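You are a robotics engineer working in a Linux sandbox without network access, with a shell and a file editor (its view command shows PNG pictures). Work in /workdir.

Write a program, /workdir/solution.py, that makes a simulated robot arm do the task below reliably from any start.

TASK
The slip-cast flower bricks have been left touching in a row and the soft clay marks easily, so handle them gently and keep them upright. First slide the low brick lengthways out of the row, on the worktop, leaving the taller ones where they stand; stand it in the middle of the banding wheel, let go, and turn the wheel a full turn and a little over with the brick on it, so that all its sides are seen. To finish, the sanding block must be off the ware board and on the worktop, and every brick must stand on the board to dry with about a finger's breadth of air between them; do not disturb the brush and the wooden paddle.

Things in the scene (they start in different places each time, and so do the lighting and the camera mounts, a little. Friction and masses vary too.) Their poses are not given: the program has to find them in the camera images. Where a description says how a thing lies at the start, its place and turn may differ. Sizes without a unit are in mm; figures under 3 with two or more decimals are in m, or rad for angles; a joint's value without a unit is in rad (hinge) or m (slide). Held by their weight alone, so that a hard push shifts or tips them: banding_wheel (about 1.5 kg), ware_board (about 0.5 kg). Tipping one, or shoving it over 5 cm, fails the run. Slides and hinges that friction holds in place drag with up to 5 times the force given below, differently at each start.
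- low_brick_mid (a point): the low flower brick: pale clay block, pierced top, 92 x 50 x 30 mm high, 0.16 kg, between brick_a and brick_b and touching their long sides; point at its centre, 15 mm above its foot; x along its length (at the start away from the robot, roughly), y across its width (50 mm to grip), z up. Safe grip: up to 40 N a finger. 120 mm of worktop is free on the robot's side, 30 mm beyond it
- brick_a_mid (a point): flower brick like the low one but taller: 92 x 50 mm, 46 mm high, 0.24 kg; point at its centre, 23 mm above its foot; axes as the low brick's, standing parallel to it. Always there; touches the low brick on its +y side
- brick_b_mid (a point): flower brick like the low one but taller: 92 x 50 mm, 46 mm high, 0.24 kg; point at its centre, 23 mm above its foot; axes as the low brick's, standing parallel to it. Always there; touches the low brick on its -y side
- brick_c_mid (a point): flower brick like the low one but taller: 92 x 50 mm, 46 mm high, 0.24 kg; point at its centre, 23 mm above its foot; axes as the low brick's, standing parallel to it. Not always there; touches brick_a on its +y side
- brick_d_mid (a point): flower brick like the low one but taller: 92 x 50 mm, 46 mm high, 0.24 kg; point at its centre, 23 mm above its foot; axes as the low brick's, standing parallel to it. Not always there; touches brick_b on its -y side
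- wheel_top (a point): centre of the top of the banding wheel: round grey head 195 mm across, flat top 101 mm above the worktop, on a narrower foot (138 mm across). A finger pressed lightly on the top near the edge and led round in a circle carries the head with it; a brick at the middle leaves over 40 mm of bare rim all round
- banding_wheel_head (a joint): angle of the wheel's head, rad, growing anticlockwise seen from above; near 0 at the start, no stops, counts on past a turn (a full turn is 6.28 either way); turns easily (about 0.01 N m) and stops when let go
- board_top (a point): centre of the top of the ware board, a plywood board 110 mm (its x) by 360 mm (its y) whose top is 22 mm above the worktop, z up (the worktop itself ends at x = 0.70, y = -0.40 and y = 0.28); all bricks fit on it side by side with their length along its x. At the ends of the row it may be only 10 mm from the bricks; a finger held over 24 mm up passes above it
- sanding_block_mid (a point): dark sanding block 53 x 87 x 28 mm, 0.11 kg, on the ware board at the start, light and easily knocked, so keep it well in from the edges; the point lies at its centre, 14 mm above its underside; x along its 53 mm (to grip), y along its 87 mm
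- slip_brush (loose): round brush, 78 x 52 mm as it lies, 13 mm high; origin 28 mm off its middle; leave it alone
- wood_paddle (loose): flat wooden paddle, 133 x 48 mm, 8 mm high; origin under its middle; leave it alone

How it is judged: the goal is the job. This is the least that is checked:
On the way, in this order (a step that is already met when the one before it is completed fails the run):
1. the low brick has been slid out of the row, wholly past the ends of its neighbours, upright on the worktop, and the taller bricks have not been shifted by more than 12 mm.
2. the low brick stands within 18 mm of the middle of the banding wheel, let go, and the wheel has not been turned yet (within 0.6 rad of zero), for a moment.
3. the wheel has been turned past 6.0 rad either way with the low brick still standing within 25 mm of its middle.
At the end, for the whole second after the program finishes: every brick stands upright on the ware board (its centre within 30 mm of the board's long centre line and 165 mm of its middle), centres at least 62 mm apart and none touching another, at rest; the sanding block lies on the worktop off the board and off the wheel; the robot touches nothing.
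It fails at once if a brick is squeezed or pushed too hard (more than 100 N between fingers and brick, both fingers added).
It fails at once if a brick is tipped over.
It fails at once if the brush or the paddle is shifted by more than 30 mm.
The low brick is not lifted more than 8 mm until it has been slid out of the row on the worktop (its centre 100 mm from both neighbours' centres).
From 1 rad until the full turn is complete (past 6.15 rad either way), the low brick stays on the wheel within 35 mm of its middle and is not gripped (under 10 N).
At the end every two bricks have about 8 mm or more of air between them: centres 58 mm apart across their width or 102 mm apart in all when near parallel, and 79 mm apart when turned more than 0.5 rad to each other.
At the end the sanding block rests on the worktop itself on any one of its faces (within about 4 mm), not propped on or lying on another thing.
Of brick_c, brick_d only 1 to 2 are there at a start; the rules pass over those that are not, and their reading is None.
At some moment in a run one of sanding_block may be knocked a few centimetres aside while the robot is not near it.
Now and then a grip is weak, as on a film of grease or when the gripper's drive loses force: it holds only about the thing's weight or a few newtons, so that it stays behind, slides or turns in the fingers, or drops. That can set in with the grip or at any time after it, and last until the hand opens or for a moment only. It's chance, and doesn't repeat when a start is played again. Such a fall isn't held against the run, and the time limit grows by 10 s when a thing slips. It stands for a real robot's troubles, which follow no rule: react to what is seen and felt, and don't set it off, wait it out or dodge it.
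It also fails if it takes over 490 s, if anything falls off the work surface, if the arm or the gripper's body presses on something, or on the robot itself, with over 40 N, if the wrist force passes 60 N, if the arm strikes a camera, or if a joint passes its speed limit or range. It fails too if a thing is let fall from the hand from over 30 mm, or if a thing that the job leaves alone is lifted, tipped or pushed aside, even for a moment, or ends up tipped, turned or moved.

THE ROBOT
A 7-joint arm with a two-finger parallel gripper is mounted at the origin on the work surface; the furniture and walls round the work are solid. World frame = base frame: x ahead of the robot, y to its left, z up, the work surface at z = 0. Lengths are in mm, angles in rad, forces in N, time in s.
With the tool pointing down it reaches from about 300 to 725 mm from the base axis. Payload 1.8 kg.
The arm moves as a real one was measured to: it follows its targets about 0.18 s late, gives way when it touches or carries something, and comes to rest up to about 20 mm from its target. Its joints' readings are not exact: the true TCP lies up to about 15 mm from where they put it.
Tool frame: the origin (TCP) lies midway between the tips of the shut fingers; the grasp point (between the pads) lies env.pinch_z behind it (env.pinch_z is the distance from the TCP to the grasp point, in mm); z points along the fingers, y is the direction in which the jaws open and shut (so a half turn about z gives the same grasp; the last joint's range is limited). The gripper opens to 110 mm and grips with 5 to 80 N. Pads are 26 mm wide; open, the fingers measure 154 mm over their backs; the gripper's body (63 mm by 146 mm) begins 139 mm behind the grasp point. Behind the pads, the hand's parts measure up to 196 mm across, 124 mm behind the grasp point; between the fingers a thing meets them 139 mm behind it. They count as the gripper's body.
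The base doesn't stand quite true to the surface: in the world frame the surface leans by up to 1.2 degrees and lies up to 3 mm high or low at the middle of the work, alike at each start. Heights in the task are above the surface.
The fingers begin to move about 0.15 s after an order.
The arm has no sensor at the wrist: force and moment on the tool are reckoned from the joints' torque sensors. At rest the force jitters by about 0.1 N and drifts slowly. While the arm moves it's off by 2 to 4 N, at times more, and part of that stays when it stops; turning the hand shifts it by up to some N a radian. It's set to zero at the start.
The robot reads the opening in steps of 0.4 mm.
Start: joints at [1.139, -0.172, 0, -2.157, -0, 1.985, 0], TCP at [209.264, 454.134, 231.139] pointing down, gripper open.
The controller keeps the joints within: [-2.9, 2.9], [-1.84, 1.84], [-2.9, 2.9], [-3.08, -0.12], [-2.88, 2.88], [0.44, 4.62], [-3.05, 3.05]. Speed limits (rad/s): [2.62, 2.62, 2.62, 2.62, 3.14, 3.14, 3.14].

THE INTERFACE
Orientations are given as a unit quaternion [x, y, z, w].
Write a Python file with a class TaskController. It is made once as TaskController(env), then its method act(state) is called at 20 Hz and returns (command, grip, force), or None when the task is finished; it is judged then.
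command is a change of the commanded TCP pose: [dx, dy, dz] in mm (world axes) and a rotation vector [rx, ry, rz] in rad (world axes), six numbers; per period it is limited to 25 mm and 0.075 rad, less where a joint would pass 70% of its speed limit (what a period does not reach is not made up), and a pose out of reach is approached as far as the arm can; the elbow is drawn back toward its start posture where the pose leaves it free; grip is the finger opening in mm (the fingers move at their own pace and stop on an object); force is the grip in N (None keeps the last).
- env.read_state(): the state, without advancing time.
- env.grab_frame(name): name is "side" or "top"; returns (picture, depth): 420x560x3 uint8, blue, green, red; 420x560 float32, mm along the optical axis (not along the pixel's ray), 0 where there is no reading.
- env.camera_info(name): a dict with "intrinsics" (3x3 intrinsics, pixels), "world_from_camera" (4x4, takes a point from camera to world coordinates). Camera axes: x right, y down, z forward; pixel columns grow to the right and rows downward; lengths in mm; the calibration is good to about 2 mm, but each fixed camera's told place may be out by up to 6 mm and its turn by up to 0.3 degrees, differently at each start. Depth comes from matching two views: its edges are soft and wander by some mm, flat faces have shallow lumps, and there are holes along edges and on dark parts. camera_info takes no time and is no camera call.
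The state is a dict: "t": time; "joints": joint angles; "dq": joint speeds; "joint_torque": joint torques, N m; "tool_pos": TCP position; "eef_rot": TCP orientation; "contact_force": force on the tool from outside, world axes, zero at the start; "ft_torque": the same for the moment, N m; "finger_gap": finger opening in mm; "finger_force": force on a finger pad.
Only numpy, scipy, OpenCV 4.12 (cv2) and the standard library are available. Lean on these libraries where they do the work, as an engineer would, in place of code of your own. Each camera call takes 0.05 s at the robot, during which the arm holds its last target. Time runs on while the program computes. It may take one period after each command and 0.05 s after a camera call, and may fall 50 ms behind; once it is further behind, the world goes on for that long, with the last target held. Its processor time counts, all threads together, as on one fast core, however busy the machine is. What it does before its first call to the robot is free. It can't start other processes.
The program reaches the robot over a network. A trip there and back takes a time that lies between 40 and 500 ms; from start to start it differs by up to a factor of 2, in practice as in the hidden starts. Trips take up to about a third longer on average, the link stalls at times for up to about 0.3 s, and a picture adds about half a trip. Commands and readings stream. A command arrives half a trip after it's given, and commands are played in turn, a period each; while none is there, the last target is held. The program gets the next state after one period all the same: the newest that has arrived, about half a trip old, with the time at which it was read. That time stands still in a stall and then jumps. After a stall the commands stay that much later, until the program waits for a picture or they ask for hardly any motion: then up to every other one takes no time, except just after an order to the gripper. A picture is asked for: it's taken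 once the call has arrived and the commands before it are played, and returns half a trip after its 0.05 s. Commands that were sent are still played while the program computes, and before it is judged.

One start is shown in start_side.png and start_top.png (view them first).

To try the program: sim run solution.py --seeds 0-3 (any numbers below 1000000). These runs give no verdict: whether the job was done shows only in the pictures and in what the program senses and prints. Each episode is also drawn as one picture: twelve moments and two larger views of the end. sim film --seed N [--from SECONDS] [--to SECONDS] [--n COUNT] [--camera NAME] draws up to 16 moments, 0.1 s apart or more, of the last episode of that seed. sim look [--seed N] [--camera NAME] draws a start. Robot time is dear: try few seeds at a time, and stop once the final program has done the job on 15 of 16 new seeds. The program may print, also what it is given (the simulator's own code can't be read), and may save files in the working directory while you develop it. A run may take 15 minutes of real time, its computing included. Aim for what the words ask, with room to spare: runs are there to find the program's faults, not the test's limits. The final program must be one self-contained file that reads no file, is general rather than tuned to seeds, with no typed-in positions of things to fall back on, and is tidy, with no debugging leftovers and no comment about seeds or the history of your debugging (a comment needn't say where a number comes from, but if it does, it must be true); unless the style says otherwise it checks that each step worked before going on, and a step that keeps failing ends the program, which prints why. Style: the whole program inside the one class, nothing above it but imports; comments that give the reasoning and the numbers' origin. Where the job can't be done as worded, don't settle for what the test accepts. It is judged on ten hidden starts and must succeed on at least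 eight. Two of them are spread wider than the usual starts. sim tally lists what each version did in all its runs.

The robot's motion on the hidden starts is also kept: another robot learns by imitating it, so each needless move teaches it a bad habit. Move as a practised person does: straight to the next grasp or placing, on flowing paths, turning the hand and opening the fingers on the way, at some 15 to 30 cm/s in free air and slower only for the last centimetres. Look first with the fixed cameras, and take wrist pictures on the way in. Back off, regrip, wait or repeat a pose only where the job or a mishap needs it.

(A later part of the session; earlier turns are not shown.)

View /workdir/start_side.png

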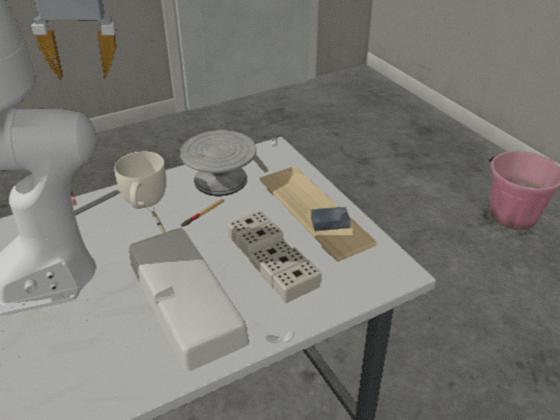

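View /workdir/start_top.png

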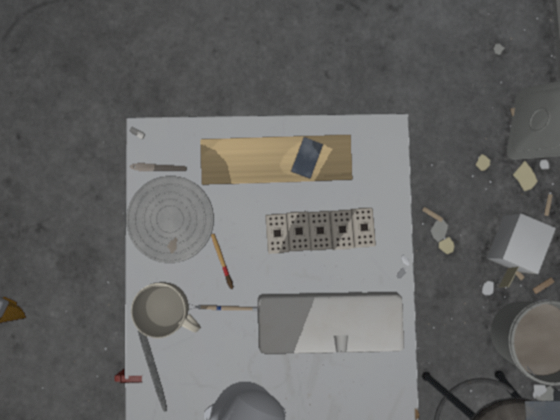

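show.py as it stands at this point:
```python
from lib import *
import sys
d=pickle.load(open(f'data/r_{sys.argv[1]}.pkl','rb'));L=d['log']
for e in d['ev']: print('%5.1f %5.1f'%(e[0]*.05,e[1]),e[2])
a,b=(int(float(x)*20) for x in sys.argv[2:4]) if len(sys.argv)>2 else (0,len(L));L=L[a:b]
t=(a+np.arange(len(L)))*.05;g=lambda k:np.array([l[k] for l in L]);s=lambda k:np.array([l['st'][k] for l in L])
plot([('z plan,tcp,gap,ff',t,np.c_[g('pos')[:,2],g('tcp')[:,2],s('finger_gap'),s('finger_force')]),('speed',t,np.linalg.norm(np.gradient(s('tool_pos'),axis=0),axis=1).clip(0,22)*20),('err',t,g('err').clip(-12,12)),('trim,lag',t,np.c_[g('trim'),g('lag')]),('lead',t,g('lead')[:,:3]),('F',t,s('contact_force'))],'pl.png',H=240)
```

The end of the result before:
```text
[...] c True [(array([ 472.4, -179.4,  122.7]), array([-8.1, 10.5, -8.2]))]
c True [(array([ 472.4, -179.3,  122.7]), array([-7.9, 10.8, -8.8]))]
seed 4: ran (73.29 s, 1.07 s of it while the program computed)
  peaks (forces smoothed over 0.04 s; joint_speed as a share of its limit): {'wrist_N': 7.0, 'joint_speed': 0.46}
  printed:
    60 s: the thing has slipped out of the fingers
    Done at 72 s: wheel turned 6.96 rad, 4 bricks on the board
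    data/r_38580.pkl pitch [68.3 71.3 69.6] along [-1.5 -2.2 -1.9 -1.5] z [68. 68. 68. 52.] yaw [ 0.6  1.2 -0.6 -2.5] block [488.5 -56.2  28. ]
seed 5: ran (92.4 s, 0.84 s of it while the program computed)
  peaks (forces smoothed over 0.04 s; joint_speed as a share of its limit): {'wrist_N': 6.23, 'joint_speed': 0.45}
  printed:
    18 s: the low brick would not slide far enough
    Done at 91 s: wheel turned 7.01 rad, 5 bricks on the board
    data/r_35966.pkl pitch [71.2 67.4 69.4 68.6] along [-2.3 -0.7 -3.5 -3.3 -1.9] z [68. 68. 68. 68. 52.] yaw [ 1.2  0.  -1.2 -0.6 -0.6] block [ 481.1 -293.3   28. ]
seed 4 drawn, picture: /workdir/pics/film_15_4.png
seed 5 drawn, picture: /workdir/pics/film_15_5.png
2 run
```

```bash
cd /workdir; python3 show.py 35966 0 40; cp pl.png pl1.png; python3 show.py 38580 0 66
```

View /workdir/pl1.png

View /workdir/pl.png

```text
  2.8   5.2 sight True (array([399.6, -48.4, 124.9]), array([-3.3,  9.4,  2. ])) [396.2 -39.  126.8]
  2.8   5.2 pick [417.5 -87.7  30. ] -0.07 [ -0.  -0. 100.]
  5.5   7.9  picked tcp [415.6 -88.    7.4] err [-1.9 -0.3  1.4] hang 7.4 False
  7.6   9.9  dragged 70.0 [-67.4   5.9] [-67.6   0.8]
  7.6   9.9  letgo tcp [350.1 -82.3   5.9] err [0.5 0.3 4.9] F [ 1.5 -2.3  0.8] gap 90.5 22.0
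  7.8  10.1 pick [350.1 -81.8  30. ] -0.07 [ -0.  -0. 100.]
 12.2  14.6  picked tcp [346.8 -79.9   7.5] err [-1.   1.8  1.5] hang 7.5 True
 17.1  19.5  letgo tcp [321.  -80.1   8.6] err [ 2.5 -0.7  3.1] F [ 5.7 -2.9 -1.1] gap 48.4 22.0
 19.8  22.9 SURVEY (array([319. , -84.2,  30. ]), np.float64(-0.06), 30.0, np.float64(1.0)) (array([ 410.5, -142.6,   46. ]), np.float64(0.03), 46.0, np.float64(1.0)) (array([425.2,  12.2,  46. ]), np.float64(-0.08), 46.0, np.float64(1.0)) (array([421. , -37.7,  46. ]), np.float64(-0.08), 46.0, np.float64(1.0)) (array([ 411.8, -192.5,   46. ]), np.float64(0.03), 46.0, np.float64(1.0)) (array([ 674.4, -122.4,   50. ]), np.float64(-0.1), 28.0, np.float64(1.0))
 19.8  22.9 pick [319.  -84.2  30. ] -0.06 [  0.   0. 100.]
 23.9  27.2  picked tcp [317.6 -87.    8. ] err [-1.4 -2.8  2. ] hang 8.0 True
 27.5  30.8  letgo tcp [556.2 149.4 114.8] err [-0.4  2.5  7.8] F [ 2.3 -0.9 -2.2] gap 48.0 22.0
 31.4  35.5 sight True (array([564.1, 220.9, 101.2]), array([-6.4,  7.1,  3.7])) [561.1 218.7 102.9]
 31.4  35.5 onwheel [-1.1 -3.2] -0.09
 37.1  42.1 sight True (array([627. , 169.9, 103.2]), array([-5.6,  9.5,  1.8])) [627.4 171.3 102.1]
 37.1  42.1 onwheel [-3.2 -0.2] -0.82
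 37.1  43.0 survey moved [0. 0.] [0. 0.] [0. 0.] [0.  0.2] [0. 0.] [1.4 0.6]
 37.1  43.0 pick [ 675.8 -121.8   50. ] -0.12 [  0.   0. 100.]
 41.6  47.6  picked tcp [ 676.9 -118.5   26.8] err [ 1.1  3.4 -1.2] hang 4.8 True
 43.9  49.8   lineup 2 [-1.5  5.9  0.5]
 44.7  50.6  letgo tcp [ 478.6 -297.    10.3] err [-2.  -1.   7.6] F [ 3.6 -0.1 -1.8] gap 48.4 22.0
 44.9  51.6 survey moved [ 0.2 -2.6] [0. 0.] [0. 0.] [-0.4 -0.4] [0. 0.] [0. 0.]
 44.9  51.6 pick [ 411.8 -192.5   46. ] 0.03 [ -0.   0. 100.]
 49.2  56.1  picked tcp [ 411.1 -192.4   17.1] err [-0.8  0.1  1.1] hang 17.1 False
 52.1  58.9   lineup 12 [ 4.3 -6.9 -1.2]
 52.9  59.7  letgo tcp [ 613.5 -292.4   40.4] err [-2.3  2.5  3.3] F [-1.2  0.3  4.4] gap 90.9 22.0
 53.1  59.9 pick [ 410.5 -142.6   46. ] 0.03 [ -0.  -0. 100.]
 57.0  63.8  picked tcp [ 410.7 -140.1   17.4] err [0.2 2.6 1.4] hang 17.4 False
 59.8  66.6  letgo tcp [ 618.7 -217.8   42.5] err [-0.6  4.8  5.1] F [ 0.4 -1.9 -2.3] gap 90.9 22.0
 60.0  66.8 pick [420.6 -37.9  46. ] -0.08 [ -0.  -0. 100.]
 62.5  69.3   lineup 1 [-4.6  3.6 -0.2]
 64.0  70.8  picked tcp [420.6 -35.7  17.6] err [0.  2.2 1.6] hang 17.6 False
 66.4  73.2   lineup 2 [ 5.4 -3.6  0.3]
 67.2  74.0  letgo tcp [ 620.3 -154.2   43. ] err [-2.4 -1.2  5.3] F [-2.9 -0.3  3.9] gap 90.5 22.0
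 67.4  74.2 pick [425.2  12.2  46. ] -0.08 [  0.   0. 100.]
 69.8  76.6   lineup 1 [-4.9  3.3 -0.2]
 71.3  78.1  picked tcp [425.1  14.5  17.6] err [-0.1  2.3  1.6] hang 17.6 False
 74.2  81.0  letgo tcp [624.2 -84.5  44.3] err [-1.9 -1.5  6.7] F [ 0.4 -1.8 -1.6] gap 90.9 22.0
 74.4  81.2 pick [554.8 144.  131. ] -0.82 [  0.   0. 100.]
 78.2  85.0  picked tcp [554.9 144.8 106.9] err [ 0.1  0.8 -0.1] hang 5.9 False
 81.2  88.1  letgo tcp [628.8 -16.7  33. ] err [-0.6 -1.9  7. ] F [ 0.7 -2.1 -2.7] gap 90.5 22.0
 83.0  90.7 survey moved [-1.9  1.5] [-0.4  6. ] [-3.2  3. ] [-3.4  3.6] [-2.1  4.9] [1.1 2.7]
  3.4   6.0 sight True (array([ 465.3, -178.5,  127.2]), array([-8.3, 11.3, -7.3])) [ 457.  -167.2  119.9]
  3.4   6.0 pick [ 486.5 -221.    30. ] -0.16 [  0.   0. 100.]
  4.9   7.5   lineup 6 [ 3.7 -2.7 -1.6]
  6.4   8.9  picked tcp [ 486.1 -219.8    6.3] err [-0.4  1.2  0.3] hang 6.3 False
  8.6  11.2  dragged 104.0 None [-101.3   -3.2]
 12.2  14.8  letgo tcp [556.5 146.2 112.6] err [-1.   2.9  7.4] F [ 3.  -0.4 -0.4] gap 90.5 22.0
 15.1  18.5 sight True (array([573. , 215.3, 100.6]), array([-11.4,  12.8,  -6.3])) [569.9 216.8 101.5]
 15.1  18.5 onwheel [-3.9  0.9] -0.19
 20.9  25.2 sight True (array([627.2, 157.5, 102.1]), array([-9.4, 15.1, -8.6])) [628.5 159.1 100.6]
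 20.9  25.2 onwheel [-6.4  2.6] -0.87
 20.9  26.2 survey moved [0. 0.] [-0.4 -2.4] [0. 0.] [-2.2 -2.4] [ 0.1 -0. ]
 20.9  26.2 pick [ 616.1 -139.2   50. ] 0.22 [ -0.  -0. 100.]
 25.0  30.4  picked tcp [ 617.2 -136.4   27.2] err [ 1.1  2.8 -0.8] hang 5.2 True
 26.8  32.1   lineup 1 [-1.4 -5.4  5.7]
 27.6  33.0  letgo tcp [489.1 -52.1  12. ] err [-0.5 -2.1  8.8] F [ 1.   1.6 -0.4] gap 48.4 22.0
 27.8  34.0 survey moved [ 2.6 -4.7] [0. 0.] [0. 0.] [0. 0.] [0. 0.]
 27.8  34.0 pick [ 470.4 -322.5   46. ] -0.12 [ -0.  -0. 100.]
 32.0  38.2  picked tcp [ 469.7 -322.1   16.4] err [-0.7  0.5  0.4] hang 16.4 False
 34.4  40.6   lineup 8 [ 2.4 -8.1  0.6]
 35.1  41.4  letgo tcp [ 625.2 -247.    39.8] err [-1.   2.6  3.3] F [ 1.9 -0.4 -3.6] gap 90.9 22.0
 35.4  41.6 pick [ 478.3 -273.2   46. ] -0.12 [  0.  -0. 100.]
 37.5  43.7   lineup 4 [-6.4  8.4  0.4]
 39.0  45.2  picked tcp [ 477.5 -273.8   16.9] err [-0.8 -0.6  0.9] hang 16.9 False
 41.2  47.5   lineup 7 [ 4.3 -6.4  1.4]
 42.1  48.3  letgo tcp [ 627.3 -179.4   40.4] err [-1.1  1.3  3.5] F [ 2.7  2.  -3.2] gap 90.9 22.0
 42.2  48.5 pick [ 494.1 -171.4   46. ] -0.16 [  0.  -0. 100.]
 45.6  51.9  picked tcp [ 492.9 -171.7   17.1] err [-1.2 -0.3  1.1] hang 17.1 False
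 47.9  54.1   lineup 6 [ 6.3 -4.7  1.4]
 48.7  54.9  letgo tcp [ 629.8 -108.8   40.7] err [-0.8  1.6  3.6] F [ 0.9  1.4 -0.9] gap 90.9 22.0
 48.9  55.1 pick [553.7 140.1 131. ] -0.89 [  0.   0. 100.]
 52.7  59.0  picked tcp [553.9 140.5 106.9] err [ 0.2  0.4 -0.1] hang 5.9 False
 54.9  62.0 again True [556.  139.1 131. ]
 55.7  62.8 pick [556.  139.1 131. ] -0.88 [  0.   0. 100.]
 57.3  64.4   lineup 1 [-5.7  0.2 -0.7]
 58.8  65.9  picked tcp [555.8 140.3 106.9] err [-0.2  1.2 -0.1] hang 5.9 False
 61.8  68.9  letgo tcp [632.3 -41.1  32.6] err [-0.6 -1.7  6.7] F [-0.  -0.8 -2.6] gap 90.5 22.0
 63.7  71.6 survey moved [-1.5  0.2] [-1.5  0.9] [-1.9  0.6] [-2.2 -0.8] [ 0.5 -6.2]
```

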